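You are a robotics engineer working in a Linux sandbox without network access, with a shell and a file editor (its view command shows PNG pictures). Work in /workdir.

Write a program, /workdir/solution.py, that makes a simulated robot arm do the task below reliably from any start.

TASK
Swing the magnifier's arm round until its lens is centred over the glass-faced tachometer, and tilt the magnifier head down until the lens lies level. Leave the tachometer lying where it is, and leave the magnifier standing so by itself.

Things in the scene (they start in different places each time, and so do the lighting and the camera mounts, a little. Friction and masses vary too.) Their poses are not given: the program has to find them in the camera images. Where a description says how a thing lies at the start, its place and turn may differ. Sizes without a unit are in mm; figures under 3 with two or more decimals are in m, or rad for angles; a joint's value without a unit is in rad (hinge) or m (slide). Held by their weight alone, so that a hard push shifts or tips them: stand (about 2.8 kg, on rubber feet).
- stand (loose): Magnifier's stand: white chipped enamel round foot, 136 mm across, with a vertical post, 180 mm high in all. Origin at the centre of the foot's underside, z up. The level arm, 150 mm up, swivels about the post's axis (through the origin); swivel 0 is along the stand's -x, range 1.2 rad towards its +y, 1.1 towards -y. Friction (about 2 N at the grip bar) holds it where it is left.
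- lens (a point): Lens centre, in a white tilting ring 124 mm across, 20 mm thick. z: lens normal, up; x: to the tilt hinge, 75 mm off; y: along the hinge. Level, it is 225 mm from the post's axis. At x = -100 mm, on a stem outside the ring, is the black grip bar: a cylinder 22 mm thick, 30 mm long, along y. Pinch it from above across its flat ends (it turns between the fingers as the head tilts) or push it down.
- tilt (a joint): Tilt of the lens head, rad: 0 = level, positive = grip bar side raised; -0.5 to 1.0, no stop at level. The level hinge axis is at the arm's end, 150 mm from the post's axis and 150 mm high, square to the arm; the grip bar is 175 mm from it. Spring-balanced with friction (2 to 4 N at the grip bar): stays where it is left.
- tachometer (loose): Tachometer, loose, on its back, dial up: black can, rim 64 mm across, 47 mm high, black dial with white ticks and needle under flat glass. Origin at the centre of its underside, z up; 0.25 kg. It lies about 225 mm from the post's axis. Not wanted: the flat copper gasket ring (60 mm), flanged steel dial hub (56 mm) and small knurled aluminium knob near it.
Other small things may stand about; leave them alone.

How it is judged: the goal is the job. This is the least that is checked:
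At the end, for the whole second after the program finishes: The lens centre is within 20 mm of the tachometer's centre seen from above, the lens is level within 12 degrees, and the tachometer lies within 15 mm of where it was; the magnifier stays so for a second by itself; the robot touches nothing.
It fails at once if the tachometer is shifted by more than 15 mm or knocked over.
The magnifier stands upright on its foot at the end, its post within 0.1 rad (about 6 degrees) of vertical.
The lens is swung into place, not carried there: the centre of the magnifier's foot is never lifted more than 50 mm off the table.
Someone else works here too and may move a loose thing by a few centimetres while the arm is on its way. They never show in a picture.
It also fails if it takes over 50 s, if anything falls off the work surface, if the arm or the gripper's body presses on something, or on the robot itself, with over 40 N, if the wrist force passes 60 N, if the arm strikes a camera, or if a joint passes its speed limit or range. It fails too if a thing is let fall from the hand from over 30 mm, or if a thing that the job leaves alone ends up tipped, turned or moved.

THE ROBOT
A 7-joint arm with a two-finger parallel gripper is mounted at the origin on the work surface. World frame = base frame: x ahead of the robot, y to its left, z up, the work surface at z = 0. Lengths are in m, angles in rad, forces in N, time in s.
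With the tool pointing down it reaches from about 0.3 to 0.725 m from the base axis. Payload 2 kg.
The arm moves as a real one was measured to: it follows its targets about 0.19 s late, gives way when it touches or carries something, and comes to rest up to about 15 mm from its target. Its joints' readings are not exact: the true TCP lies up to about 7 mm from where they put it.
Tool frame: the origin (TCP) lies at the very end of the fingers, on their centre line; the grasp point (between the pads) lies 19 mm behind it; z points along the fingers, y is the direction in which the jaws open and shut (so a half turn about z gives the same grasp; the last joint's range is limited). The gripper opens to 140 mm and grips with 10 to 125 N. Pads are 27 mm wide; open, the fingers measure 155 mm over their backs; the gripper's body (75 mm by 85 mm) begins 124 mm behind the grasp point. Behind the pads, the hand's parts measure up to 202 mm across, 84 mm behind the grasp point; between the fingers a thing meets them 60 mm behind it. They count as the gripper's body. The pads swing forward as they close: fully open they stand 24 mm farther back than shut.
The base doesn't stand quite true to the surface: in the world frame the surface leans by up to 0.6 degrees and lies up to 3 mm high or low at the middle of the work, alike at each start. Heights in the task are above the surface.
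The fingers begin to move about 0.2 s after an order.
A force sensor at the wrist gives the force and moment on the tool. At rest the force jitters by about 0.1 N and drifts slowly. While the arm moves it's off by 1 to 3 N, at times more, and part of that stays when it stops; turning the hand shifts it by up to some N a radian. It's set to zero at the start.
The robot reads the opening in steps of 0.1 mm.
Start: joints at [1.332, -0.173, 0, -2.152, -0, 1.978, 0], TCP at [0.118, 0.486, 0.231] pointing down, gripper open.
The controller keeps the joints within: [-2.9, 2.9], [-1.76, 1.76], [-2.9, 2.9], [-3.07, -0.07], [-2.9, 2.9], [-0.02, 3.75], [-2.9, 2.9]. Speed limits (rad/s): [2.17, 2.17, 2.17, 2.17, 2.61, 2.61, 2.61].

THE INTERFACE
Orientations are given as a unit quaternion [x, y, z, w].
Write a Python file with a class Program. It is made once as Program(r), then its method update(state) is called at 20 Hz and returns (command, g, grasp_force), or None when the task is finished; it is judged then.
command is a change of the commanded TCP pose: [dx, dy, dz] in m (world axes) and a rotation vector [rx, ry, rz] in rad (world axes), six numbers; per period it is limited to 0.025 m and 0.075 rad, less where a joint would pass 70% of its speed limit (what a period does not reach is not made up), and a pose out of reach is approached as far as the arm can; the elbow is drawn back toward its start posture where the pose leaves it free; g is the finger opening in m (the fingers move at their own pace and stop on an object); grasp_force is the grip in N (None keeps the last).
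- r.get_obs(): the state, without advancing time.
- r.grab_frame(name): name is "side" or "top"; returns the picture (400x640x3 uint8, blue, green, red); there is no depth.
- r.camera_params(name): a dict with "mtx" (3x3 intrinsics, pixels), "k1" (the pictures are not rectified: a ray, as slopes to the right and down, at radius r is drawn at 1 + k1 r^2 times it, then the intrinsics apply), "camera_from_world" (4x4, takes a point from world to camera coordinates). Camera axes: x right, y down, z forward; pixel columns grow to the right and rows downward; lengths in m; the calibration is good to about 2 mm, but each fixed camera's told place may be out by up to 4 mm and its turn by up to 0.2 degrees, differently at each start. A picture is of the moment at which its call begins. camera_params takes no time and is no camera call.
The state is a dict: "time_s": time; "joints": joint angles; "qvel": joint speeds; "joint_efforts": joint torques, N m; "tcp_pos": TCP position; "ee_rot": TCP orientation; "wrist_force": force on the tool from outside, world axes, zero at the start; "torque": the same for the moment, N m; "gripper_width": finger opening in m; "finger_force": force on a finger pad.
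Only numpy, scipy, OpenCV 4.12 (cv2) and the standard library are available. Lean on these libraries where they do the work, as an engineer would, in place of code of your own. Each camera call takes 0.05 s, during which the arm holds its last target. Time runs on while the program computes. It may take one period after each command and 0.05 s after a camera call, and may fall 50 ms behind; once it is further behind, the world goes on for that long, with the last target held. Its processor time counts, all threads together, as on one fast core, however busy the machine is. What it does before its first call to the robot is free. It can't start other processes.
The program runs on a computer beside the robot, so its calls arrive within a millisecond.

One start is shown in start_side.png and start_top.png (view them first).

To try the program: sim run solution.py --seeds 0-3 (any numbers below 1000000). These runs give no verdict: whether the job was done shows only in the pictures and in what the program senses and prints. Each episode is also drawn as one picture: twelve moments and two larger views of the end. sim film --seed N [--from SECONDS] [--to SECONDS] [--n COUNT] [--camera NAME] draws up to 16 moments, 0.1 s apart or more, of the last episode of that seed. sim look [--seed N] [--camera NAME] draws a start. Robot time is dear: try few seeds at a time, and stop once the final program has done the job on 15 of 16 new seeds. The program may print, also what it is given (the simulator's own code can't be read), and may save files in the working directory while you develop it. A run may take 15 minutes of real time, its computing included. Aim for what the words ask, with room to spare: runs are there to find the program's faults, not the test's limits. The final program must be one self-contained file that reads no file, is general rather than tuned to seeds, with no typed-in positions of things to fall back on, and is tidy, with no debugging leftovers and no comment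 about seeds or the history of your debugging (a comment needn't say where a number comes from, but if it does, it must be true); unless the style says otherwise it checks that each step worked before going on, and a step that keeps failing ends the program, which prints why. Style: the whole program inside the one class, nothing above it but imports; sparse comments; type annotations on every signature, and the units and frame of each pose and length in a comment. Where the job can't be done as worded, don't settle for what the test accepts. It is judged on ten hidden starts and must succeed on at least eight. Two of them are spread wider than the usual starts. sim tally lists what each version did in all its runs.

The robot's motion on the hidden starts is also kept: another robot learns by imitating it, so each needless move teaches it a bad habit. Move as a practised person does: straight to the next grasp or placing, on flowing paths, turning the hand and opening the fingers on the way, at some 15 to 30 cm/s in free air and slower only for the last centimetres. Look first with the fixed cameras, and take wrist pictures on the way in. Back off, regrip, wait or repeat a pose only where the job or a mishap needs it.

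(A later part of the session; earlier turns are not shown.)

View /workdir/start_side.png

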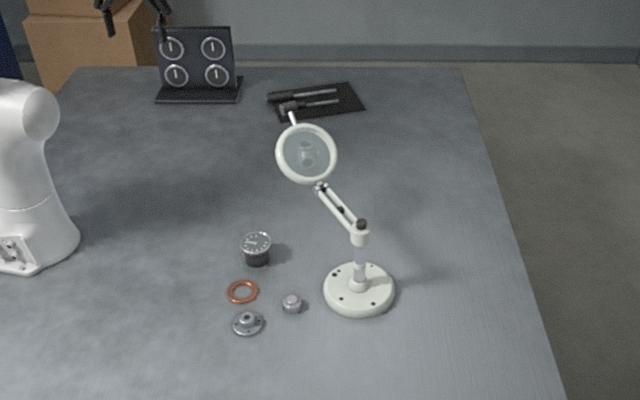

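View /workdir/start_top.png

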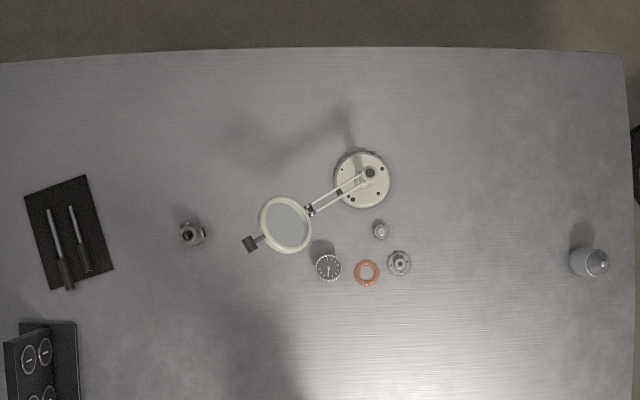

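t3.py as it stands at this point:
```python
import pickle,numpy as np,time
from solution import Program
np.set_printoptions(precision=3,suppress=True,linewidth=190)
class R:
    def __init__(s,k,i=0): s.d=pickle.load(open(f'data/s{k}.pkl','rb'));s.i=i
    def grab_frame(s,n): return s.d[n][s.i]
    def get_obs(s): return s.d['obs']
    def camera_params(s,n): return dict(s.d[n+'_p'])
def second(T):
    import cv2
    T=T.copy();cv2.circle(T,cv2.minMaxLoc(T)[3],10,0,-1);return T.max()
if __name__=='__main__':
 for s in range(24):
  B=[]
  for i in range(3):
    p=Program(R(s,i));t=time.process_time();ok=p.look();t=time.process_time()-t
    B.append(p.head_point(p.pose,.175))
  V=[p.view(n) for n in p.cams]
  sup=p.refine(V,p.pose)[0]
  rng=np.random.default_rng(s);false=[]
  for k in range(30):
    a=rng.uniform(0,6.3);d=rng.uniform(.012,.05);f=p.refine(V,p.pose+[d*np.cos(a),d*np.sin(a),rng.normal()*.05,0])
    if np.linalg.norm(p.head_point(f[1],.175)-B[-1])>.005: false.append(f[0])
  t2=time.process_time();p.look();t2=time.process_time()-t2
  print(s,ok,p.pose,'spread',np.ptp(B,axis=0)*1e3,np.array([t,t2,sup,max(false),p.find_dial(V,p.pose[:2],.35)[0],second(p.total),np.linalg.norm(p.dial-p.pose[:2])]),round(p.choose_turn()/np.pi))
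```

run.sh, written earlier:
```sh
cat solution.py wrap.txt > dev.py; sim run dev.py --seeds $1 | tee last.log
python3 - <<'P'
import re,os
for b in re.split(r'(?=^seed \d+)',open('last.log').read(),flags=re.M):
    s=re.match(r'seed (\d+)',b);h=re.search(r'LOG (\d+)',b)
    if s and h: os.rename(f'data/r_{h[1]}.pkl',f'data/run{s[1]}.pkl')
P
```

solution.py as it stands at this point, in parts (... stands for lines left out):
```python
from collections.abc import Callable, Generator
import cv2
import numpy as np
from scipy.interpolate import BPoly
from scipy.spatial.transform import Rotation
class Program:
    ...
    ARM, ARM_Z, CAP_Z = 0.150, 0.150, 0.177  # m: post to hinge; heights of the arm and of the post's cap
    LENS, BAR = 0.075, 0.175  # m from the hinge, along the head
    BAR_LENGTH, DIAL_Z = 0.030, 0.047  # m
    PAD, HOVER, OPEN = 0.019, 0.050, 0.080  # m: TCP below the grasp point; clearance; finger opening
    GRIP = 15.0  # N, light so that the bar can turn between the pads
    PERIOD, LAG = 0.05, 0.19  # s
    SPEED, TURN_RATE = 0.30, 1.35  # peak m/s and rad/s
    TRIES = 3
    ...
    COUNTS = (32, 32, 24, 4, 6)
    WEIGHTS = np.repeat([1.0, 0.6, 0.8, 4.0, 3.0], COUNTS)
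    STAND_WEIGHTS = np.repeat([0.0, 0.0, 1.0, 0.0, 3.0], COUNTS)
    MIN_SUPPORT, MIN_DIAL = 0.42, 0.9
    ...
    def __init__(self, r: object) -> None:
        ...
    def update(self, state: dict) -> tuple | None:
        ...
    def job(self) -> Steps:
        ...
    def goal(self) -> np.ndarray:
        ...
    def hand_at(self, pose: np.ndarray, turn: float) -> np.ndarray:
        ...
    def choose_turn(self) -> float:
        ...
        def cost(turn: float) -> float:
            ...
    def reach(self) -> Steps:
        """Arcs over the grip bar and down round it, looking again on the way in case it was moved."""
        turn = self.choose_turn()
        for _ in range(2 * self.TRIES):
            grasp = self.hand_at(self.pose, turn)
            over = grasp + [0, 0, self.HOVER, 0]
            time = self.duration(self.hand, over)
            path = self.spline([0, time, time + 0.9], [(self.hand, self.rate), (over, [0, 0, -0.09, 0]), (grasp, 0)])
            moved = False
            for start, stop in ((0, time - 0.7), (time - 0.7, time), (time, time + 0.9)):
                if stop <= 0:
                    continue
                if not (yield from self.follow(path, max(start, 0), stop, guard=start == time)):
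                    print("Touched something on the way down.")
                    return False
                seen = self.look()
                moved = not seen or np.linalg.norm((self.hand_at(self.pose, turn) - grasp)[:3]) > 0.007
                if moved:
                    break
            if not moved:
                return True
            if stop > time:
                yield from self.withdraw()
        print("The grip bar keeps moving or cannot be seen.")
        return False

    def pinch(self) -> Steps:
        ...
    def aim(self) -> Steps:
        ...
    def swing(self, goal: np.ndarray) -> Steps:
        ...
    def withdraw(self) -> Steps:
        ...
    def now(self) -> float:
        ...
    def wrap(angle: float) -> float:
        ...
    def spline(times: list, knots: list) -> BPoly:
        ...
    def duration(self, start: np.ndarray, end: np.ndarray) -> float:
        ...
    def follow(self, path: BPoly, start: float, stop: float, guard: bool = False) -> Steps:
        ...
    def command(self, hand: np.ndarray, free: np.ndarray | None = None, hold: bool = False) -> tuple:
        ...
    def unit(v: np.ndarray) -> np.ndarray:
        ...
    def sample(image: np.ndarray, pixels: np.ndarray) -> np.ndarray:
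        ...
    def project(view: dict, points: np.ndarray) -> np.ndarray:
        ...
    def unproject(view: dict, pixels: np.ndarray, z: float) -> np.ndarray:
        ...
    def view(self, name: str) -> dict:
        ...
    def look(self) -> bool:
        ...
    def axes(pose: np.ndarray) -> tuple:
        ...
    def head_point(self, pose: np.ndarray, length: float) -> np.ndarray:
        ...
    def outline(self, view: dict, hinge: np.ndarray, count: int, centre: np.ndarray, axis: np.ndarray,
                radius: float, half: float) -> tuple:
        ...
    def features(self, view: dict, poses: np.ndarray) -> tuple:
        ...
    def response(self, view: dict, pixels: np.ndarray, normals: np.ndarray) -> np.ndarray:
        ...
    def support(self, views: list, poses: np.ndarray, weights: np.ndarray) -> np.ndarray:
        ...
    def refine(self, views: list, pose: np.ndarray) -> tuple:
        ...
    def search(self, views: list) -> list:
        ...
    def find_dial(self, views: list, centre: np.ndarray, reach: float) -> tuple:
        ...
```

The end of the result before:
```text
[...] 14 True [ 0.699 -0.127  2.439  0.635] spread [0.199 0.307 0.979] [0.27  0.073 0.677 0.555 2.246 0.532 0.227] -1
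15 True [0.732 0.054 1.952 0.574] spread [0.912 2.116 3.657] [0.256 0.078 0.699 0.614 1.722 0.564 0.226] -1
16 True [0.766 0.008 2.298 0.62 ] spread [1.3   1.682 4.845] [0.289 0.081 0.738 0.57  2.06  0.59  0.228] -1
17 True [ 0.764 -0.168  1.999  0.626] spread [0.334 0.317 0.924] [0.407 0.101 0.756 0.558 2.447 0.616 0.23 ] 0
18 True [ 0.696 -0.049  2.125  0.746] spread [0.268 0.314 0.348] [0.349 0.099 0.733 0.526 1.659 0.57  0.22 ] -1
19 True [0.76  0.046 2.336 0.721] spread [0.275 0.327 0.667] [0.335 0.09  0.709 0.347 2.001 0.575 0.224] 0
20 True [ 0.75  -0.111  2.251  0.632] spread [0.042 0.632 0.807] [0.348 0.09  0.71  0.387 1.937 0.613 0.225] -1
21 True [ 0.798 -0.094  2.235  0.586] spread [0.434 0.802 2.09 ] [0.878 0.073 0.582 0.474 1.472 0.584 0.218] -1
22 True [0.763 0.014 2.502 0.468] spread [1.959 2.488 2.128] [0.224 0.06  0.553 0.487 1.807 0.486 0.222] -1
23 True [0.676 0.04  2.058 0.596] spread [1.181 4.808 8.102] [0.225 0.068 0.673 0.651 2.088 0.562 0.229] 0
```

```bash
cd /workdir; cat > t4.py <<'E'
from t3 import *
import cv2
out=[]
for s in (23,6,16,15):
  for i in range(3):
    r=R(s,i);p=Program(r);p.look();V=[p.view(n) for n in p.cams]
    F=[p.refine(V,p.pose+[0,0,0,d]) for d in(-.06,-.03,0,.03,.06)]
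    print(s,np.array([f[1][3] for f in F]),np.array([f[0] for f in F]),V[0]['shift'],V[1]['shift'])
  row=[]
  for v,n in zip(V,p.cams):
    px=p.features(v,p.pose[None])[0][0];c=p.project(v,p.head_point(p.pose,.1))-50;z=5
    o=cv2.warpAffine(r.d[n][2],np.array([[z,0,-c[0]*z],[0,z,-c[1]*z]],float),(100*z,100*z),flags=2)
    for q in px: cv2.circle(o,tuple(np.int32((q-c)*z*16)),24,(0,0,255),-1,cv2.LINE_AA,4)
    row.append(o)
  out.append(np.vstack(row))
cv2.imwrite('pics/z1.png',np.hstack(out))
E
python3 t4.py
```

View /workdir/pics/z1.png

```text
23 [0.608 0.613 0.628 0.64  0.661] [0.674 0.677 0.683 0.694 0.692] [-0.309 -1.499] [-1.226 -0.428]
23 [0.609 0.615 0.612 0.62  0.632] [0.678 0.684 0.682 0.684 0.699] [-0.204 -1.63 ] [-1.165 -0.395]
23 [0.567 0.581 0.596 0.593 0.602] [0.704 0.696 0.673 0.676 0.664] [ 0.528 -0.995] [-1.47  -0.289]
6 [0.522 0.527 0.527 0.531 0.53 ] [0.626 0.616 0.615 0.625 0.628] [0.056 1.035] [ 0.573 -0.921]
6 [0.531 0.535 0.536 0.536 0.538] [0.628 0.631 0.631 0.633 0.632] [0.004 0.877] [ 0.638 -0.466]
6 [0.52  0.524 0.535 0.532 0.532] [0.625 0.613 0.628 0.624 0.625] [0.056 1.044] [ 0.609 -0.974]
16 [0.617 0.623 0.631 0.638 0.651] [0.732 0.727 0.728 0.731 0.756] [-0.664  0.472] [-0.056 -0.949]
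16 [0.621 0.624 0.626 0.643 0.65 ] [0.74  0.74  0.737 0.725 0.741] [-0.721  0.469] [-0.041 -0.987]
16 [0.611 0.615 0.62  0.618 0.635] [0.742 0.741 0.738 0.739 0.726] [-0.538  0.183] [-0.262 -1.159]
15 [0.598 0.597 0.6   0.606 0.615] [0.702 0.702 0.697 0.695 0.689] [-0.555 -0.372] [ 0.053 -0.207]
15 [0.601 0.601 0.604 0.605 0.61 ] [0.694 0.695 0.691 0.691 0.684] [-0.645 -0.467] [ 0.093 -0.21 ]
15 [0.571 0.573 0.574 0.59  0.597] [0.698 0.699 0.699 0.71  0.711] [-0.149  0.322] [-0.05 -0.43]
```

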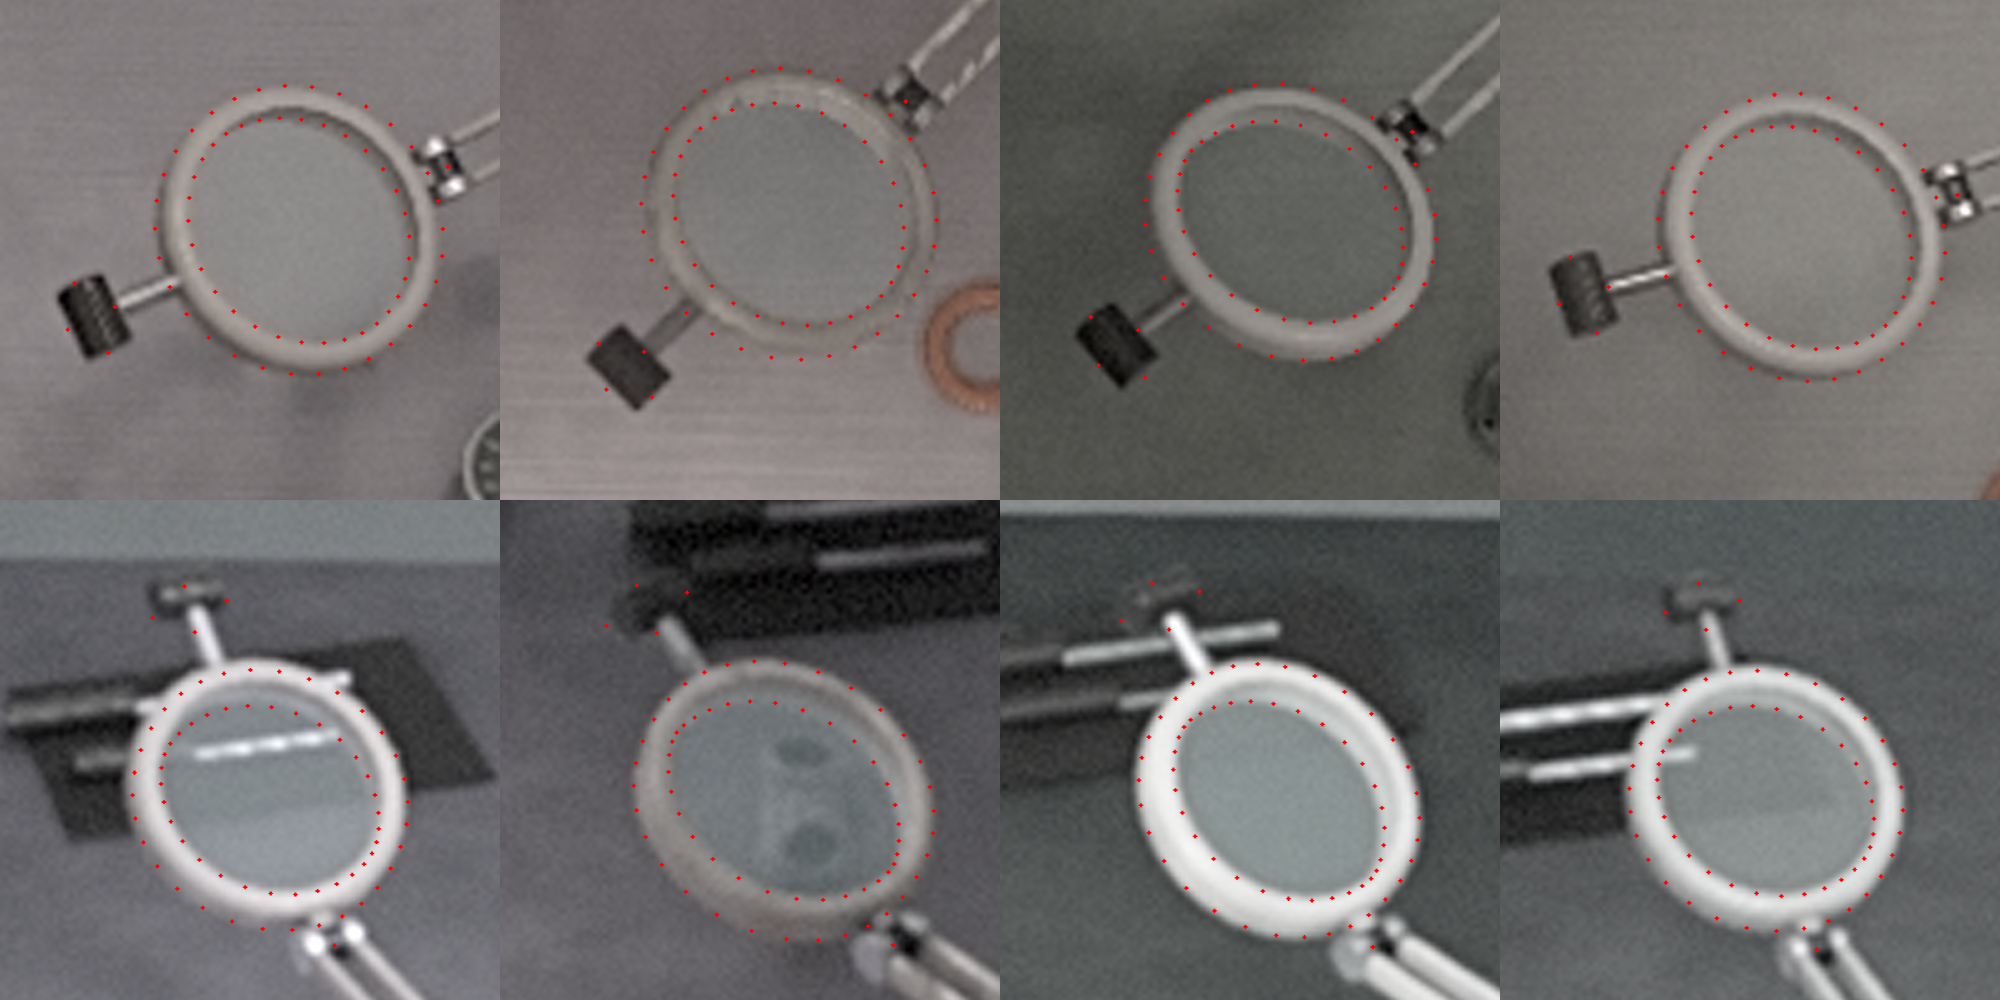

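```bash
cd /workdir; python3 - <<'E'
s=open('solution.py').read()
s=s.replace('''            grasp = self.hand_at(self.pose, turn)
''','''            planned = self.pose
            grasp = self.hand_at(planned, turn)
''')
s=s.replace('''                seen = self.look()
                moved = not seen or np.linalg.norm((self.hand_at(self.pose, turn) - grasp)[:3]) > 0.007
''','''                moved = not self.look() or (abs(self.pose - planned) > [0.005, 0.005, 0.025, 0.1]).any()
''')
s=s.replace("0.42, 0.9","0.42, 1.0")
open('solution.py','w').write(s)
E
bash run.sh 0-2
```

```text
seed 0: ran (11.94 s, 0.19 s of it while the program computed)
  peaks (forces smoothed over 0.04 s; joint_speed as a share of its limit): {'wrist_N': 7.69, 'joint_speed': 0.38}
  printed:
    0.00-0.29 True pose [0.794 0.107 2.783 0.659] dial [0.575 0.076] R 0.221 sup [0.68, 0.67, 0.68, 0.68, 0.69, 0.67] ds 2.67
    2.69-2.79 True pose [0.792 0.106 2.783 0.674] dial [0.575 0.074] R 0.220 sup [0.66, 0.66, 0.66] ds 2.60
    3.49-3.59 True pose [0.792 0.107 2.777 0.663] dial [0.575 0.076] R 0.220 sup [0.58, 0.57, 0.58] ds 2.59
    4.49-4.59 True pose [0.793 0.107 2.767 0.599] dial [0.575 0.076] R 0.221 sup [0.57, 0.54, 0.54] ds 2.53
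    6.99-7.09 True pose [ 0.78   0.136  3.384 -0.064] dial [0.575 0.076] R 0.214 sup [0.52, 0.53, 0.31] ds 1.82
    8.09-8.19 True pose [0.785 0.138 3.421 0.096] dial [0.573 0.074] R 0.221 sup [0.56, 0.57, 0.55] ds 2.05
    9.19-9.29 True pose [0.78  0.137 3.453 0.033] dial [0.575 0.076] R 0.214 sup [0.55, 0.56, 0.53] ds 1.98
    10.54-10.64 True pose [0.79  0.143 3.462 0.119] dial [0.575 0.076] R 0.225 sup [0.61, 0.63, 0.46] ds 1.88
    Done: lens 4 mm off centre, 6.8 degrees off level.
    LOG 32355
seed 1: ran (28.07 s, 0.17 s of it while the program computed)
  peaks (forces smoothed over 0.04 s; joint_speed as a share of its limit): {'wrist_N': 7.12, 'joint_speed': 0.56}
  printed:
    0.00-0.27 True pose [ 0.779 -0.1    2.359  0.788] dial [ 0.591 -0.227] R 0.227 sup [0.66, 0.66, 0.66, 0.66, 0.65, 0.66] ds 1.71
    3.42-3.52 True pose [ 0.779 -0.102  2.356  0.761] dial [ 0.591 -0.229] R 0.227 sup [0.6, 0.59, 0.6] ds 1.83
    4.22-4.32 True pose [ 0.78  -0.102  2.36   0.756] dial [ 0.591 -0.229] R 0.227 sup [0.58, 0.55, 0.57] ds 1.62
    5.22-5.32 True pose [ 0.78  -0.103  2.356  0.738] dial [ 0.591 -0.23 ] R 0.228 sup [0.59, 0.58, 0.59] ds 1.63
    9.07-9.17 False pose [ 0.78  -0.103  3.737  0.   ] dial [ 0.591 -0.23 ] R 0.228 sup [0.24, 0.25, 0.17] ds 0.00
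    10.42-10.52 True pose [ 0.757 -0.022  3.965  0.719] dial [ 0.591 -0.227] R 0.264 sup [0.66, 0.66, 0.18] ds 1.37
    10.57-10.67 True pose [ 0.757 -0.023  3.966  0.721] dial [ 0.591 -0.227] R 0.263 sup [0.66, 0.66, 0.66] ds 1.41
    11.37-11.47 True pose [ 0.757 -0.022  3.965  0.719] dial [ 0.591 -0.227] R 0.264 sup [0.63, 0.62, 0.63] ds 1.06
    12.37-12.47 False pose [ 0.757 -0.022  3.961  0.715] dial [ 0.591 -0.227] R 0.264 sup [0.58, 0.56, 0.58] ds 0.82
    14.17-14.27 True pose [ 0.757 -0.023  3.963  0.72 ] dial [ 0.59  -0.227] R 0.264 sup [0.59, 0.57, 0.59] ds 1.03
    15.17-15.27 True pose [ 0.757 -0.023  3.962  0.715] dial [ 0.59  -0.226] R 0.263 sup [0.6, 0.57, 0.6] ds 1.19
    17.32-17.42 False pose [ 0.75  -0.027  3.994 -0.076] dial [ 0.59  -0.226] R 0.255 sup [0.58, 0.58, 0.51] ds 0.66
    18.67-18.77 False pose [ 0.754 -0.018  4.006  0.03 ] dial [ 0.59  -0.226] R 0.265 sup [0.65, 0.65, 0.59] ds 0.97
    18.77-18.87 True pose [ 0.754 -0.019  4.006  0.034] dial [ 0.59  -0.227] R 0.265 sup [0.67, 0.67, 0.67] ds 1.03
    19.57-19.67 True pose [ 0.753 -0.019  4.008  0.042] dial [ 0.59  -0.227] R 0.265 sup [0.66, 0.65, 0.65] ds 1.13
    20.57-20.67 False pose [ 0.754 -0.019  4.007  0.035] dial [ 0.59  -0.227] R 0.265 sup [0.68, 0.63, 0.69] ds 0.81
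    22.37-22.47 False pose [ 0.753 -0.019  4.007  0.039] dial [ 0.59  -0.227] R 0.265 sup [0.72, 0.71, 0.71] ds 0.83
    23.17-23.27 False pose [ 0.754 -0.018  4.008  0.041] dial [ 0.59  -0.227] R 0.265 sup [0.71, 0.7, 0.7] ds 0.82
    23.97-24.07 False pose [ 0.754 -0.019  4.007  0.036] dial [ 0.59  -0.227] R 0.265 sup [0.69, 0.7, 0.69] ds 0.84
    24.77-24.87 False pose [ 0.754 -0.019  4.008  0.041] dial [ 0.59  -0.227] R 0.265 sup [0.71, 0.71, 0.71] ds 0.84
    25.57-25.67 False pose [ 0.754 -0.019  4.006  0.04 ] dial [ 0.59  -0.227] R 0.265 sup [0.7, 0.7, 0.69] ds 0.84
    The grip bar keeps moving or cannot be seen.
    26.67-26.77 True pose [ 0.754 -0.019  4.007  0.042] dial [ 0.591 -0.227] R 0.264 sup [0.69, 0.67, 0.68] ds 1.44
    Stopped: the lens is still 40 mm off centre, tilted 0.04 rad.
    LOG 36340
seed 2: ran (23.84 s, 0.19 s of it while the program computed)
  peaks (forces smoothed over 0.04 s; joint_speed as a share of its limit): {'wrist_N': 6.83, 'joint_speed': 0.48}
  printed:
    0.00-0.29 True pose [ 0.655 -0.194  1.755  0.759] dial [ 0.448 -0.101] R 0.227 sup [0.74, 0.74, 0.74, 0.66, 0.74, 0.65] ds 2.46
    3.59-3.69 True pose [ 0.656 -0.194  1.754  0.779] dial [ 0.448 -0.101] R 0.227 sup [0.65, 0.65, 0.66] ds 2.29
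    4.39-4.49 True pose [ 0.655 -0.195  1.755  0.759] dial [ 0.448 -0.101] R 0.227 sup [0.63, 0.62, 0.64] ds 2.33
    5.39-5.49 True pose [ 0.655 -0.194  1.755  0.761] dial [ 0.448 -0.101] R 0.227 sup [0.66, 0.66, 0.66] ds 2.32
    8.64-8.74 False pose [ 0.655 -0.194  2.719  0.   ] dial [ 0.448 -0.101] R 0.227 sup [0.34, 0.33, 0.31] ds 0.00
    9.99-10.09 True pose [ 0.698 -0.148  2.887  0.471] dial [ 0.448 -0.1  ] R 0.255 sup [0.68, 0.68, 0.16] ds 1.24
    10.79-10.89 True pose [ 0.698 -0.147  2.886  0.48 ] dial [ 0.448 -0.1  ] R 0.254 sup [0.69, 0.69, 0.69] ds 1.25
    11.79-11.89 True pose [ 0.698 -0.148  2.879  0.474] dial [ 0.448 -0.1  ] R 0.254 sup [0.63, 0.6, 0.63] ds 1.15
    13.74-13.84 True pose [ 0.696 -0.145  2.96   0.023] dial [ 0.447 -0.1  ] R 0.253 sup [0.65, 0.63, 0.61] ds 1.44
    15.09-15.19 True pose [ 0.7   -0.147  2.952  0.098] dial [ 0.447 -0.098] R 0.258 sup [0.68, 0.69, 0.64] ds 1.35
    15.89-15.99 True pose [ 0.7   -0.147  2.953  0.1  ] dial [ 0.447 -0.097] R 0.258 sup [0.7, 0.7, 0.68] ds 1.28
    16.89-16.99 True pose [ 0.7   -0.148  2.953  0.096] dial [ 0.447 -0.098] R 0.258 sup [0.7, 0.69, 0.69] ds 1.15
    18.49-18.59 True pose [ 0.7   -0.149  2.94   0.09 ] dial [ 0.447 -0.097] R 0.258 sup [0.67, 0.65, 0.65] ds 1.11
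    19.59-19.69 True pose [ 0.699 -0.149  2.927 -0.039] dial [ 0.454 -0.134] R 0.245 sup [0.64, 0.63, 0.66] ds 1.12
    20.89-20.99 False pose [ 0.698 -0.146  3.088 -0.05 ] dial [ 0.454 -0.134] R 0.244 sup [0.65, 0.65, 0.66] ds 0.67
    22.24-22.34 False pose [ 0.698 -0.144  3.097 -0.05 ] dial [ 0.454 -0.134] R 0.244 sup [0.7, 0.7, 0.72] ds 0.72
    22.34-22.44 False pose [ 0.698 -0.145  3.095 -0.051] dial [ 0.454 -0.134] R 0.244 sup [0.69, 0.7, 0.7] ds 0.67
    22.44-22.54 False pose [ 0.699 -0.145  3.095 -0.051] dial [ 0.454 -0.134] R 0.244 sup [0.7, 0.7, 0.7] ds 0.67
    Stopped: lost sight of the magnifier or the tachometer.
    LOG 32002
seed 0 drawn, picture: /workdir/pics/film_27_0.png
seed 1 drawn, picture: /workdir/pics/film_27_1.png
seed 2 drawn, picture: /workdir/pics/film_27_2.png
3 run
```

View /workdir/pics/film_27_1.png

```bash
cd /workdir; cat > pl.py <<'E'
import pickle,sys,numpy as np
from solution import Program as P
from scipy.spatial.transform import Rotation as Ro
np.set_printoptions(precision=1,suppress=True,linewidth=200,formatter={'float':lambda x:f'{x:6.1f}'})
d=pickle.load(open(f'data/run{sys.argv[1]}.pkl','rb'));a,b=map(float,sys.argv[2:4]);k=int(sys.argv[4])
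L=d['log'];T=np.array([l[0]['time_s'] for l in L]);H=np.array([l[1] for l in L])
for st,h,o,pose in L[::k]:
    t=st['time_s']
    if a<=t<=b and o is not None:
        due=np.array([np.interp(t-.19,T,c) for c in H.T]);A=np.array(P.axes(pose))[[1,2,3]]
        R=Ro.from_euler('xz',[np.pi,due[3]])*Ro.from_quat(st['ee_rot']).inv()
        print(f"{t:5.2f} tcp",st['tcp_pos']*1e3,'err(h,a,n)',A@(due[:3]-st['tcp_pos'])*1e3,'rot',np.degrees(R.as_rotvec()),'F',A@st['wrist_force'],f"Tz {st['torque'][2]:5.2f} w {st['gripper_width']*1e3:.1f} ff {st['finger_force']:.0f} q7 {st['joints'][6]:.2f} yt {pose[2]:.2f} {pose[3]:.2f}")
E
python3 pl.py 1 0 10.5 2
```

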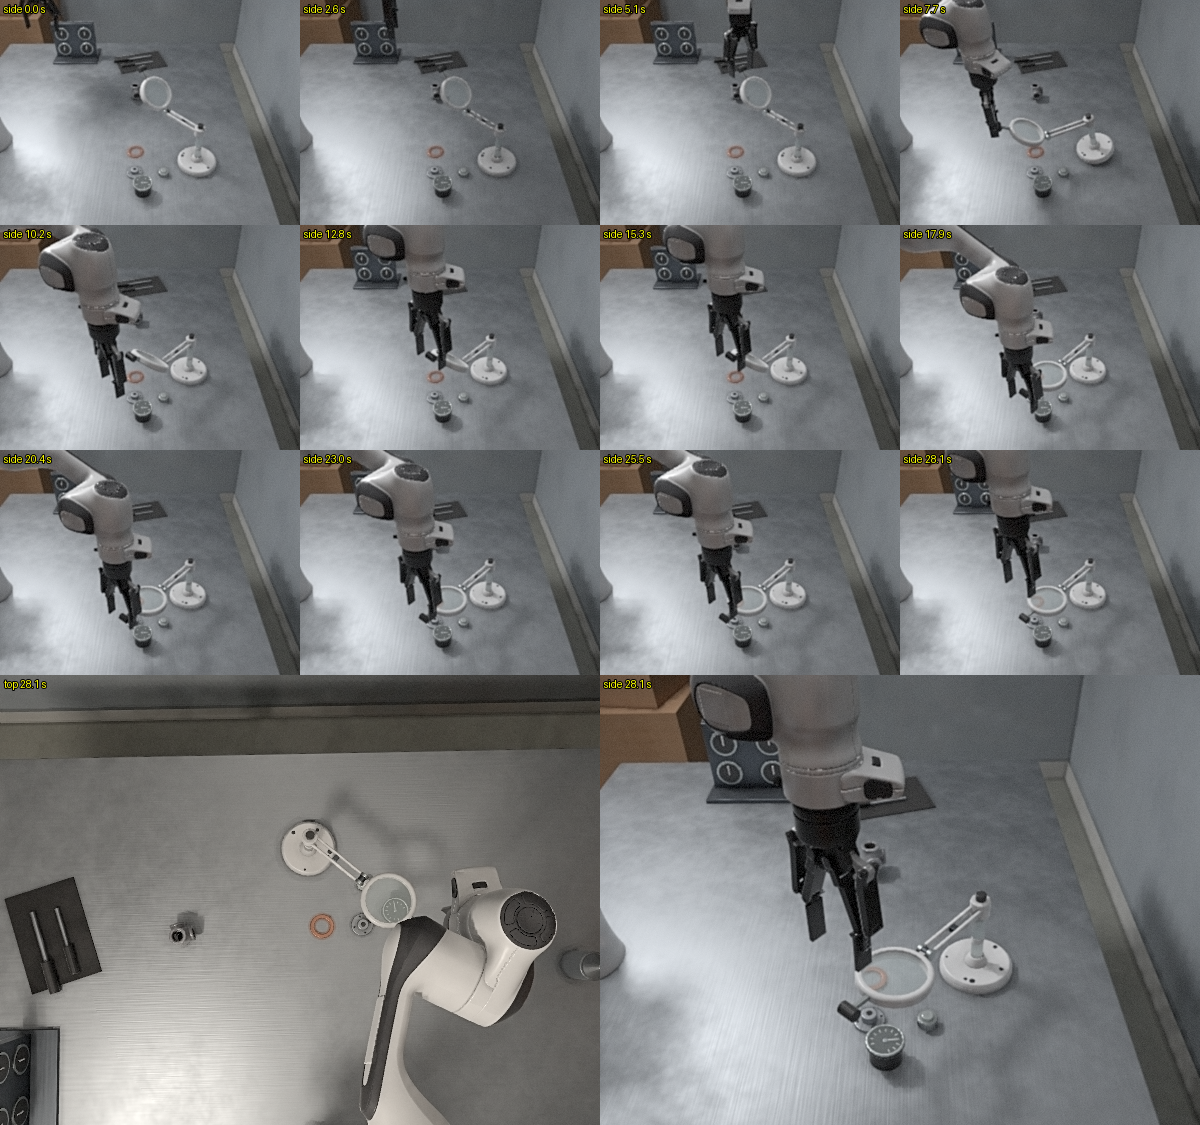

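```text
 0.00 tcp [ 118.4  486.1  231.4] err(h,a,n) [  -0.0   -0.0    0.0] rot [  -0.0    0.0   -0.0] F [   0.0    0.0    0.0] Tz  0.00 w 140.0 ff 0 q7 -0.00 yt 2.36 0.79
 0.37 tcp [ 118.4  486.1  231.4] err(h,a,n) [  -0.0   -0.0    0.1] rot [  -0.0    0.0   -0.0] F [  -0.1   -0.1    0.1] Tz  0.00 w 140.0 ff 0 q7 -0.00 yt 2.36 0.79
 0.47 tcp [ 118.4  486.1  231.4] err(h,a,n) [  -0.0   -0.0    0.1] rot [  -0.0    0.0   -0.0] F [  -0.1    0.2    0.0] Tz -0.01 w 140.0 ff 0 q7 0.00 yt 2.36 0.79
 0.57 tcp [ 118.5  486.1  231.4] err(h,a,n) [   0.0   -0.1    0.4] rot [  -0.0    0.0   -0.1] F [  -0.2    0.1   -0.1] Tz -0.00 w 117.7 ff 0 q7 0.00 yt 2.36 0.79
 0.67 tcp [ 119.1  486.0  231.4] err(h,a,n) [   0.2   -0.4    1.2] rot [  -0.0   -0.0   -0.3] F [   0.1   -0.0   -0.6] Tz  0.02 w 92.7 ff 0 q7 0.00 yt 2.36 0.79
 0.77 tcp [ 120.5  485.6  231.4] err(h,a,n) [   0.7   -0.7    2.8] rot [  -0.0   -0.0   -0.6] F [  -0.2    0.1   -0.5] Tz  0.01 w 80.0 ff 0 q7 -0.00 yt 2.36 0.79
 0.87 tcp [ 123.4  484.9  231.4] err(h,a,n) [   1.9   -0.9    5.1] rot [  -0.1   -0.1   -1.1] F [   0.2    0.3   -0.6] Tz  0.01 w 80.0 ff 0 q7 0.00 yt 2.36 0.79
 0.97 tcp [ 128.2  483.7  231.7] err(h,a,n) [   3.9   -1.0    7.8] rot [  -0.1   -0.1   -1.3] F [  -0.6    0.1   -0.7] Tz  0.02 w 80.0 ff 0 q7 0.01 yt 2.36 0.79
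 1.07 tcp [ 134.7  480.6  233.3] err(h,a,n) [   5.6   -1.3    9.8] rot [  -0.1   -0.2   -1.4] F [   0.7    0.6   -1.0] Tz  0.01 w 80.0 ff 0 q7 0.02 yt 2.36 0.79
 1.17 tcp [ 142.8  475.1  237.0] err(h,a,n) [   6.6   -2.2   10.4] rot [  -0.0   -0.3   -1.5] F [   1.1   -0.3   -2.0] Tz  0.01 w 80.0 ff 0 q7 0.04 yt 2.36 0.79
 1.27 tcp [ 152.5  467.2  242.5] err(h,a,n) [   6.8   -3.5   10.0] rot [   0.0   -0.4   -1.5] F [  -0.9    0.7   -0.5] Tz -0.01 w 80.0 ff 0 q7 0.06 yt 2.36 0.79
 1.37 tcp [ 163.7  457.1  249.0] err(h,a,n) [   6.2   -4.8    9.2] rot [  -0.0   -0.6   -1.4] F [  -1.2    1.1    0.4] Tz  0.00 w 80.0 ff 0 q7 0.09 yt 2.36 0.79
 1.47 tcp [ 176.6  444.7  256.1] err(h,a,n) [   5.1   -5.7    8.1] rot [  -0.1   -0.8   -1.4] F [  -1.2   -0.2   -1.7] Tz -0.00 w 80.0 ff 0 q7 0.11 yt 2.36 0.79
 1.57 tcp [ 192.0  430.3  263.5] err(h,a,n) [   4.0   -5.7    6.5] rot [  -0.1   -0.7   -1.4] F [  -0.3    0.6   -1.4] Tz  0.01 w 80.0 ff 0 q7 0.15 yt 2.36 0.79
 1.67 tcp [ 209.2  414.2  270.9] err(h,a,n) [   2.9   -5.1    4.9] rot [  -0.2   -0.6   -1.4] F [   0.2    2.0   -2.3] Tz  0.01 w 80.0 ff 0 q7 0.18 yt 2.36 0.79
 1.77 tcp [ 227.8  396.8  278.5] err(h,a,n) [   1.8   -4.1    3.6] rot [  -0.2   -0.4   -1.4] F [   0.5    1.8   -1.2] Tz  0.00 w 80.0 ff 0 q7 0.22 yt 2.36 0.79
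 1.87 tcp [ 247.4  378.5  285.7] err(h,a,n) [   0.5   -2.9    2.9] rot [  -0.2   -0.3   -1.4] F [  -0.0    3.7    2.0] Tz  0.00 w 80.0 ff 0 q7 0.26 yt 2.36 0.79
 1.97 tcp [ 267.5  359.0  291.8] err(h,a,n) [  -1.4   -0.9    3.3] rot [  -0.2   -0.1   -1.4] F [  -1.0    1.9   -0.7] Tz  0.01 w 80.0 ff 0 q7 0.30 yt 2.36 0.79
 2.07 tcp [ 287.7  338.6  297.3] err(h,a,n) [  -3.9    1.3    4.5] rot [  -0.3   -0.0   -1.4] F [  -0.0    0.5   -0.9] Tz  0.00 w 80.0 ff 0 q7 0.34 yt 2.36 0.79
 2.17 tcp [ 308.7  318.5  304.0] err(h,a,n) [  -5.8    2.4    5.3] rot [  -0.3    0.0   -1.4] F [  -1.4   -0.8   -1.1] Tz  0.01 w 80.0 ff 0 q7 0.39 yt 2.36 0.79
 2.27 tcp [ 329.9  298.6  312.3] err(h,a,n) [  -7.3    1.9    5.2] rot [  -0.4    0.2   -1.3] F [  -1.2    0.0    1.1] Tz -0.00 w 80.0 ff 0 q7 0.43 yt 2.36 0.79
 2.37 tcp [ 351.0  278.7  322.0] err(h,a,n) [  -9.0   -0.1    4.1] rot [  -0.6    0.3   -1.2] F [  -0.9    0.7    0.5] Tz  0.00 w 80.0 ff 0 q7 0.47 yt 2.36 0.79
 2.47 tcp [ 372.4  259.6  331.7] err(h,a,n) [  -9.9   -2.4    2.8] rot [  -0.8    0.5   -1.1] F [   0.8   -0.2    0.4] Tz  0.01 w 80.0 ff 0 q7 0.51 yt 2.36 0.79
 2.57 tcp [ 394.5  241.0  340.2] err(h,a,n) [  -9.8   -4.0    1.7] rot [  -0.8    0.6   -1.0] F [  -0.2   -0.2   -1.3] Tz  0.00 w 80.0 ff 0 q7 0.56 yt 2.36 0.79
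 2.67 tcp [ 417.3  222.8  347.0] err(h,a,n) [  -9.1   -4.0    0.7] rot [  -0.6    0.7   -0.9] F [  -0.1    2.2    1.3] Tz  0.00 w 80.0 ff 0 q7 0.60 yt 2.36 0.79
 2.77 tcp [ 440.1  204.7  352.2] err(h,a,n) [  -8.1   -2.8   -0.4] rot [  -0.2    0.7   -0.7] F [   0.8    1.8    0.0] Tz  0.00 w 80.0 ff 0 q7 0.64 yt 2.36 0.79
 2.87 tcp [ 462.4  186.7  356.0] err(h,a,n) [  -7.3   -0.6   -1.9] rot [   0.5    0.7   -0.6] F [  -1.1    0.5   -0.9] Tz -0.01 w 80.0 ff 0 q7 0.68 yt 2.36 0.79
 2.97 tcp [ 483.8  168.8  358.9] err(h,a,n) [  -6.9    2.1   -3.9] rot [   1.3    0.7   -0.4] F [   1.1    1.0   -0.6] Tz -0.00 w 80.0 ff 0 q7 0.72 yt 2.36 0.79
 3.07 tcp [ 502.9  153.3  360.8] err(h,a,n) [  -6.2    3.8   -4.9] rot [   1.7    0.5   -0.2] F [   0.9    0.2   -0.7] Tz  0.02 w 80.0 ff 0 q7 0.75 yt 2.36 0.79
 3.17 tcp [ 519.8  140.7  361.8] err(h,a,n) [  -5.0    4.1   -4.9] rot [   1.8    0.2    0.0] F [   0.0    0.6    0.0] Tz  0.02 w 80.0 ff 0 q7 0.78 yt 2.36 0.79
 3.27 tcp [ 534.8  130.1  361.9] err(h,a,n) [  -3.4    3.9   -4.6] rot [   1.6   -0.1    0.2] F [  -0.5   -0.4   -0.8] Tz  0.00 w 80.0 ff 0 q7 0.81 yt 2.36 0.79
 3.37 tcp [ 548.0  121.1  361.1] err(h,a,n) [  -1.8    3.5   -4.5] rot [   1.3   -0.3    0.4] F [   1.0   -0.1   -0.9] Tz -0.01 w 80.0 ff 0 q7 0.83 yt 2.36 0.79
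 3.57 tcp [ 568.7  107.0  356.2] err(h,a,n) [   0.7    2.5   -4.6] rot [   0.9   -0.5    0.4] F [   0.8   -1.0   -1.0] Tz -0.01 w 80.0 ff 0 q7 0.87 yt 2.36 0.76
 3.67 tcp [ 574.1  103.5  353.6] err(h,a,n) [   1.5    2.9   -4.9] rot [   0.8   -0.7    0.5] F [   0.2    0.2   -1.1] Tz -0.00 w 80.0 ff 0 q7 0.88 yt 2.36 0.76
 3.77 tcp [ 577.4  101.0  351.0] err(h,a,n) [   1.8    3.8   -5.1] rot [   0.8   -0.8    1.2] F [  -0.7    0.4   -0.8] Tz -0.01 w 80.0 ff 0 q7 0.90 yt 2.36 0.76
 3.87 tcp [ 578.9   97.4  347.4] err(h,a,n) [  -0.3   -0.0   -4.2] rot [   0.7   -1.2    0.9] F [   0.6    0.2   -1.4] Tz -0.01 w 80.0 ff 0 q7 0.91 yt 2.36 0.76
 3.97 tcp [ 580.9   93.9  343.3] err(h,a,n) [  -1.8   -2.6   -5.3] rot [   0.7   -1.4    0.8] F [   0.4   -0.2   -1.6] Tz -0.02 w 80.0 ff 0 q7 0.92 yt 2.36 0.76
 4.07 tcp [ 585.1   91.7  338.5] err(h,a,n) [  -0.6   -3.4   -8.4] rot [   0.7   -1.2    0.8] F [  -0.5    1.0    0.1] Tz  0.00 w 80.0 ff 0 q7 0.92 yt 2.36 0.76
 4.17 tcp [ 588.9   90.8  331.2] err(h,a,n) [   1.3   -2.8  -10.2] rot [   0.6   -1.0    0.8] F [   0.2    0.7   -0.0] Tz -0.01 w 80.0 ff 0 q7 0.92 yt 2.36 0.76
 4.37 tcp [ 592.4   91.6  310.6] err(h,a,n) [   4.3    0.1   -8.9] rot [   0.4   -0.8    0.7] F [  -0.3    0.2    0.7] Tz  0.00 w 80.0 ff 0 q7 0.92 yt 2.36 0.76
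 4.47 tcp [ 592.3   92.2  303.1] err(h,a,n) [   4.6    1.2   -7.0] rot [   0.4   -0.9    0.6] F [   0.0    0.5   -0.4] Tz -0.01 w 80.0 ff 0 q7 0.93 yt 2.36 0.76
 4.57 tcp [ 593.4   93.2  295.8] err(h,a,n) [   6.1    3.8   -4.4] rot [   0.3   -0.7    0.6] F [  -0.5    0.5    0.5] Tz -0.00 w 80.0 ff 0 q7 0.93 yt 2.36 0.76
 4.67 tcp [ 593.7   94.0  287.1] err(h,a,n) [   6.9    3.4   -4.3] rot [   0.2   -0.6    0.5] F [   0.1   -0.5   -0.1] Tz  0.01 w 80.0 ff 0 q7 0.93 yt 2.36 0.76
 4.77 tcp [ 592.9   94.5  277.9] err(h,a,n) [   6.7    3.2   -3.2] rot [   0.1   -0.5    0.5] F [  -0.1    0.1   -0.0] Tz  0.01 w 80.0 ff 0 q7 0.93 yt 2.36 0.76
 4.87 tcp [ 591.3   94.8  269.4] err(h,a,n) [   5.8    2.9   -1.6] rot [  -0.1   -0.5    0.4] F [  -0.4    0.2   -0.4] Tz -0.00 w 80.0 ff 0 q7 0.93 yt 2.36 0.76
 4.97 tcp [ 589.3   95.0  262.2] err(h,a,n) [   4.5    2.3    0.1] rot [  -0.2   -0.4    0.4] F [   0.9    0.0   -0.1] Tz  0.00 w 80.0 ff 0 q7 0.93 yt 2.36 0.76
 5.07 tcp [ 587.3   95.2  256.8] err(h,a,n) [   3.2    1.6    1.8] rot [  -0.4   -0.4    0.4] F [   0.6    0.4   -0.6] Tz  0.00 w 80.0 ff 0 q7 0.93 yt 2.36 0.76
 5.17 tcp [ 585.4   95.5  253.5] err(h,a,n) [   2.1    0.9    3.2] rot [  -0.5   -0.4    0.4] F [   0.3    0.4   -0.5] Tz -0.01 w 80.0 ff 0 q7 0.93 yt 2.36 0.76
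 5.37 tcp [ 582.8   96.1  252.3] err(h,a,n) [   0.7   -0.9    4.6] rot [  -0.7   -0.2    0.3] F [   0.1    0.5   -0.3] Tz -0.01 w 80.0 ff 0 q7 0.93 yt 2.36 0.74
 5.47 tcp [ 582.2   96.3  253.1] err(h,a,n) [   0.4   -1.8    4.4] rot [  -0.8   -0.2    0.3] F [   0.2    0.7   -0.3] Tz -0.01 w 80.0 ff 0 q7 0.93 yt 2.36 0.74
 5.57 tcp [ 582.0   96.6  253.9] err(h,a,n) [   0.5   -2.7    4.0] rot [  -0.9   -0.1    0.3] F [  -0.5    0.5   -0.0] Tz  0.01 w 70.1 ff 0 q7 0.93 yt 2.36 0.74
 5.67 tcp [ 582.0   96.8  254.4] err(h,a,n) [   0.7   -3.1    3.8] rot [  -0.9   -0.0    0.2] F [   0.3    0.6   -0.3] Tz -0.00 w 45.1 ff 0 q7 0.93 yt 2.36 0.74
 5.77 tcp [ 582.0   97.0  254.6] err(h,a,n) [   0.8   -3.3    3.7] rot [  -1.0   -0.0    0.2] F [   0.7    0.4   -0.4] Tz  0.01 w 29.3 ff 19 q7 0.93 yt 2.36 0.74
 5.87 tcp [ 582.0   96.9  254.6] err(h,a,n) [   0.7   -3.3    3.7] rot [  -1.0   -0.0    0.2] F [   0.5    0.5   -0.1] Tz  0.01 w 29.3 ff 19 q7 0.93 yt 2.36 0.74
 5.97 tcp [ 582.0   96.9  254.6] err(h,a,n) [   0.8   -3.3    3.7] rot [  -1.0   -0.0    0.2] F [   1.0    1.2   -0.3] Tz  0.02 w 29.3 ff 19 q7 0.93 yt 2.36 0.74
 6.07 tcp [ 582.0   97.0  254.6] err(h,a,n) [   1.0   -3.4    3.6] rot [  -1.0   -0.0    0.3] F [   1.0    0.7   -0.1] Tz  0.02 w 29.3 ff 19 q7 0.93 yt 2.37 0.73
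 6.17 tcp [ 582.0   96.9  254.6] err(h,a,n) [   2.1   -3.3    3.1] rot [  -1.1   -0.1    0.5] F [   0.8    0.5   -0.3] Tz  0.02 w 29.3 ff 19 q7 0.93 yt 2.38 0.72
 6.27 tcp [ 581.8   96.7  254.6] err(h,a,n) [   4.6   -3.2    2.1] rot [  -1.0   -0.0    1.0] F [  -0.9    0.0   -0.3] Tz -0.03 w 29.3 ff 19 q7 0.93 yt 2.41 0.71
 6.37 tcp [ 581.4   96.3  254.5] err(h,a,n) [   8.6   -2.9    0.4] rot [  -0.9    0.1    1.6] F [  -1.6    0.3   -0.2] Tz -0.20 w 29.3 ff 19 q7 0.92 yt 2.44 0.69
 6.47 tcp [ 578.5   93.6  254.3] err(h,a,n) [  11.6   -2.4   -2.0] rot [  -0.8    0.1    2.1] F [  -1.7    0.7    0.6] Tz -0.25 w 29.3 ff 19 q7 0.90 yt 2.48 0.67
 6.57 tcp [ 572.9   88.2  254.0] err(h,a,n) [  13.3   -1.9   -5.1] rot [  -0.7    0.1    2.3] F [  -1.9    2.3    1.2] Tz -0.22 w 29.3 ff 19 q7 0.87 yt 2.53 0.64
 6.67 tcp [ 564.9   79.9  253.4] err(h,a,n) [  13.8   -1.3   -8.5] rot [  -0.6    0.1    2.3] F [  -0.6    3.0    3.1] Tz -0.14 w 29.3 ff 19 q7 0.82 yt 2.59 0.61
 6.77 tcp [ 554.6   69.4  252.3] err(h,a,n) [  13.8   -0.9  -11.8] rot [  -0.5    0.2    2.2] F [  -1.2    3.1    3.6] Tz -0.04 w 29.3 ff 19 q7 0.75 yt 2.66 0.57
 6.87 tcp [ 542.5   56.6  250.0] err(h,a,n) [  13.7   -0.3  -14.3] rot [  -0.5    0.3    1.8] F [  -3.7    2.4    4.0] Tz  0.10 w 29.3 ff 19 q7 0.67 yt 2.74 0.54
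 6.97 tcp [ 528.9   41.6  246.4] err(h,a,n) [  13.7    0.2  -15.9] rot [  -0.4    0.4    1.4] F [  -3.3    6.7    5.1] Tz  0.26 w 29.3 ff 20 q7 0.58 yt 2.82 0.49
 7.07 tcp [ 514.1   23.1  241.7] err(h,a,n) [  12.8   -0.1  -16.6] rot [  -0.4    0.6    1.1] F [  -2.6    2.8    5.5] Tz  0.36 w 29.3 ff 20 q7 0.47 yt 2.90 0.45
 7.17 tcp [ 498.6    0.5  234.8] err(h,a,n) [  10.4    0.5  -15.4] rot [  -0.4    0.6    0.8] F [  -4.9    4.4    4.5] Tz  0.45 w 29.3 ff 22 q7 0.35 yt 2.99 0.40
 7.27 tcp [ 483.5  -25.4  226.0] err(h,a,n) [   7.6   -0.5  -12.5] rot [  -0.4    0.7    0.7] F [  -1.2    1.8    4.7] Tz  0.50 w 29.3 ff 24 q7 0.23 yt 3.08 0.35
 7.37 tcp [ 469.9  -53.4  216.0] err(h,a,n) [   5.4   -2.1   -8.7] rot [  -0.5    0.8    0.6] F [  -2.2    3.5    5.9] Tz  0.58 w 29.3 ff 27 q7 0.09 yt 3.16 0.31
 7.47 tcp [ 458.7  -81.8  205.1] err(h,a,n) [   5.0   -5.3   -4.7] rot [  -0.6    0.9    0.6] F [  -1.0   -0.5    5.5] Tz  0.56 w 29.3 ff 29 q7 -0.05 yt 3.25 0.26
 7.57 tcp [ 451.0 -109.6  194.3] err(h,a,n) [   6.3   -7.8   -1.2] rot [  -0.8    1.1    0.5] F [  -0.8   -1.0    0.9] Tz  0.50 w 29.3 ff 30 q7 -0.20 yt 3.33 0.22
 7.67 tcp [ 447.3 -135.2  185.1] err(h,a,n) [   9.7   -9.7    0.1] rot [  -1.0    1.7    0.5] F [   1.1   -2.5    0.3] Tz  0.42 w 29.3 ff 30 q7 -0.34 yt 3.41 0.18
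 7.77 tcp [ 446.4 -159.9  176.7] err(h,a,n) [  13.2  -11.4    0.7] rot [  -0.9    2.1    0.3] F [   0.3   -3.2    2.4] Tz  0.38 w 29.3 ff 30 q7 -0.48 yt 3.48 0.14
 7.87 tcp [ 446.3 -183.6  168.0] err(h,a,n) [  16.4  -14.7    2.1] rot [  -0.4    2.1    0.0] F [  -2.3   -3.6   -0.5] Tz  0.37 w 29.3 ff 30 q7 -0.60 yt 3.54 0.11
 7.97 tcp [ 448.2 -206.5  160.8] err(h,a,n) [  18.3  -18.5    2.3] rot [   0.2    1.6   -0.3] F [  -2.0   -4.9    0.6] Tz  0.36 w 29.3 ff 30 q7 -0.72 yt 3.59 0.08
 8.07 tcp [ 452.8 -226.8  155.5] err(h,a,n) [  19.2  -20.8    1.3] rot [   0.5    1.1   -0.6] F [  -4.5   -3.0    0.2] Tz  0.38 w 29.3 ff 30 q7 -0.83 yt 3.64 0.05
 8.17 tcp [ 460.2 -245.9  151.2] err(h,a,n) [  17.1  -22.1    0.1] rot [   0.7    0.8   -0.8] F [  -1.1   -3.3    0.8] Tz  0.51 w 29.3 ff 31 q7 -0.93 yt 3.67 0.03
 8.27 tcp [ 468.7 -263.6  146.9] err(h,a,n) [  12.7  -23.1   -0.1] rot [   0.8    0.6   -1.1] F [  -2.4   -2.4    1.2] Tz  0.63 w 29.4 ff 33 q7 -1.03 yt 3.70 0.02
 8.37 tcp [ 476.1 -278.3  142.2] err(h,a,n) [   8.3  -24.6    1.0] rot [   0.9    0.2   -1.5] F [  -2.8   -1.5    2.3] Tz  0.64 w 29.4 ff 34 q7 -1.10 yt 3.72 0.01
 8.47 tcp [ 482.0 -289.5  137.8] err(h,a,n) [   4.5  -26.0    2.8] rot [   0.9   -0.3   -1.7] F [  -2.0   -2.7    0.4] Tz  0.70 w 29.4 ff 35 q7 -1.15 yt 3.73 0.00
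 8.57 tcp [ 486.6 -297.6  134.3] err(h,a,n) [   1.0  -26.6    4.5] rot [   0.9   -0.7   -1.8] F [  -2.6   -2.1    0.8] Tz  0.71 w 29.4 ff 36 q7 -1.19 yt 3.74 0.00
 8.67 tcp [ 489.8 -303.0  132.0] err(h,a,n) [  -1.9  -27.3    5.8] rot [   0.7   -1.0   -1.9] F [  -3.0   -1.9    0.8] Tz  0.72 w 29.4 ff 36 q7 -1.21 yt 3.74 0.00
 8.77 tcp [ 491.7 -305.8  130.9] err(h,a,n) [  -3.8  -27.4    6.5] rot [   0.6   -1.2   -1.9] F [  -2.5   -2.1    1.3] Tz  0.81 w 29.4 ff 37 q7 -1.22 yt 3.74 0.00
 8.87 tcp [ 492.5 -306.6  131.0] err(h,a,n) [  -4.5  -27.4    6.4] rot [   0.4   -1.3   -1.8] F [  -3.1   -1.7    1.5] Tz  0.83 w 29.4 ff 37 q7 -1.22 yt 3.74 0.00
 8.97 tcp [ 493.0 -306.5  131.5] err(h,a,n) [  -4.7  -27.1    5.8] rot [   0.2   -1.2   -1.8] F [  -3.4   -1.7    1.7] Tz  0.85 w 29.4 ff 37 q7 -1.22 yt 3.74 0.00
 9.07 tcp [ 493.2 -306.7  131.6] err(h,a,n) [  -5.0  -27.0    5.8] rot [   0.1   -1.1   -1.7] F [  -3.6   -1.8    1.5] Tz  0.87 w 29.4 ff 37 q7 -1.22 yt 3.74 0.00
 9.27 tcp [ 493.0 -306.7  130.9] err(h,a,n) [  -4.9  -27.3    6.4] rot [  -0.1   -1.1   -1.6] F [  -3.6   -2.0    1.4] Tz  0.89 w 29.4 ff 37 q7 -1.22 yt 3.74 0.00
 9.37 tcp [ 492.9 -306.7  130.8] err(h,a,n) [  -4.8  -27.4    6.6] rot [  -0.1   -1.1   -1.6] F [  -3.2   -1.3    1.8] Tz  0.88 w 29.4 ff 37 q7 -1.22 yt 3.74 0.00
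 9.47 tcp [ 492.3 -308.9  131.2] err(h,a,n) [  -6.3  -29.2    6.1] rot [  -0.2   -1.0   -0.9] F [  -1.2    0.0   -0.1] Tz  0.00 w 51.7 ff 0 q7 -1.21 yt 3.74 0.00
 9.57 tcp [ 491.4 -312.5  132.0] err(h,a,n) [  -8.8  -31.9    5.3] rot [  -0.2   -0.9   -0.3] F [  -0.1    0.6    0.5] Tz -0.01 w 76.7 ff 0 q7 -1.21 yt 3.74 0.00
 9.67 tcp [ 493.2 -312.9  133.4] err(h,a,n) [ -10.1  -30.7    5.5] rot [  -0.2   -0.6    0.1] F [   0.4    0.8   -0.4] Tz -0.00 w 80.0 ff 0 q7 -1.20 yt 3.74 0.00
 9.77 tcp [ 499.3 -310.1  136.8] err(h,a,n) [ -11.2  -24.0    8.7] rot [  -0.1   -0.2    0.3] F [   0.2    0.5    0.1] Tz  0.01 w 80.0 ff 0 q7 -1.19 yt 3.74 0.00
 9.87 tcp [ 507.0 -304.3  144.4] err(h,a,n) [ -10.8  -14.4   13.3] rot [  -0.1    0.2    0.4] F [   0.5   -0.5   -0.6] Tz -0.01 w 80.0 ff 0 q7 -1.17 yt 3.74 0.00
 9.97 tcp [ 513.3 -297.0  157.8] err(h,a,n) [  -8.3   -5.0   15.5] rot [  -0.3    0.5    0.4] F [  -0.5    0.2   -2.0] Tz -0.01 w 80.0 ff 0 q7 -1.16 yt 3.74 0.00
10.07 tcp [ 517.8 -290.7  175.6] err(h,a,n) [  -5.6    2.2   13.1] rot [  -0.6    0.8    0.3] F [   0.3   -1.4   -0.2] Tz -0.00 w 80.0 ff 0 q7 -1.15 yt 3.74 0.00
10.17 tcp [ 519.6 -287.1  193.9] err(h,a,n) [  -3.6    5.7    6.5] rot [  -0.7    1.0    0.3] F [  -0.8   -0.4    2.0] Tz -0.00 w 80.0 ff 0 q7 -1.14 yt 3.74 0.00
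10.27 tcp [ 519.3 -285.8  208.2] err(h,a,n) [  -2.3    6.2   -2.0] rot [  -0.7    1.2    0.2] F [   0.9   -0.4    2.3] Tz -0.00 w 80.0 ff 0 q7 -1.14 yt 3.74 0.00
10.37 tcp [ 517.7 -285.8  215.8] err(h,a,n) [  -1.4    4.9   -8.4] rot [  -0.6    1.2    0.2] F [   0.1    0.2    1.4] Tz  0.01 w 80.0 ff 0 q7 -1.13 yt 3.74 0.00
```

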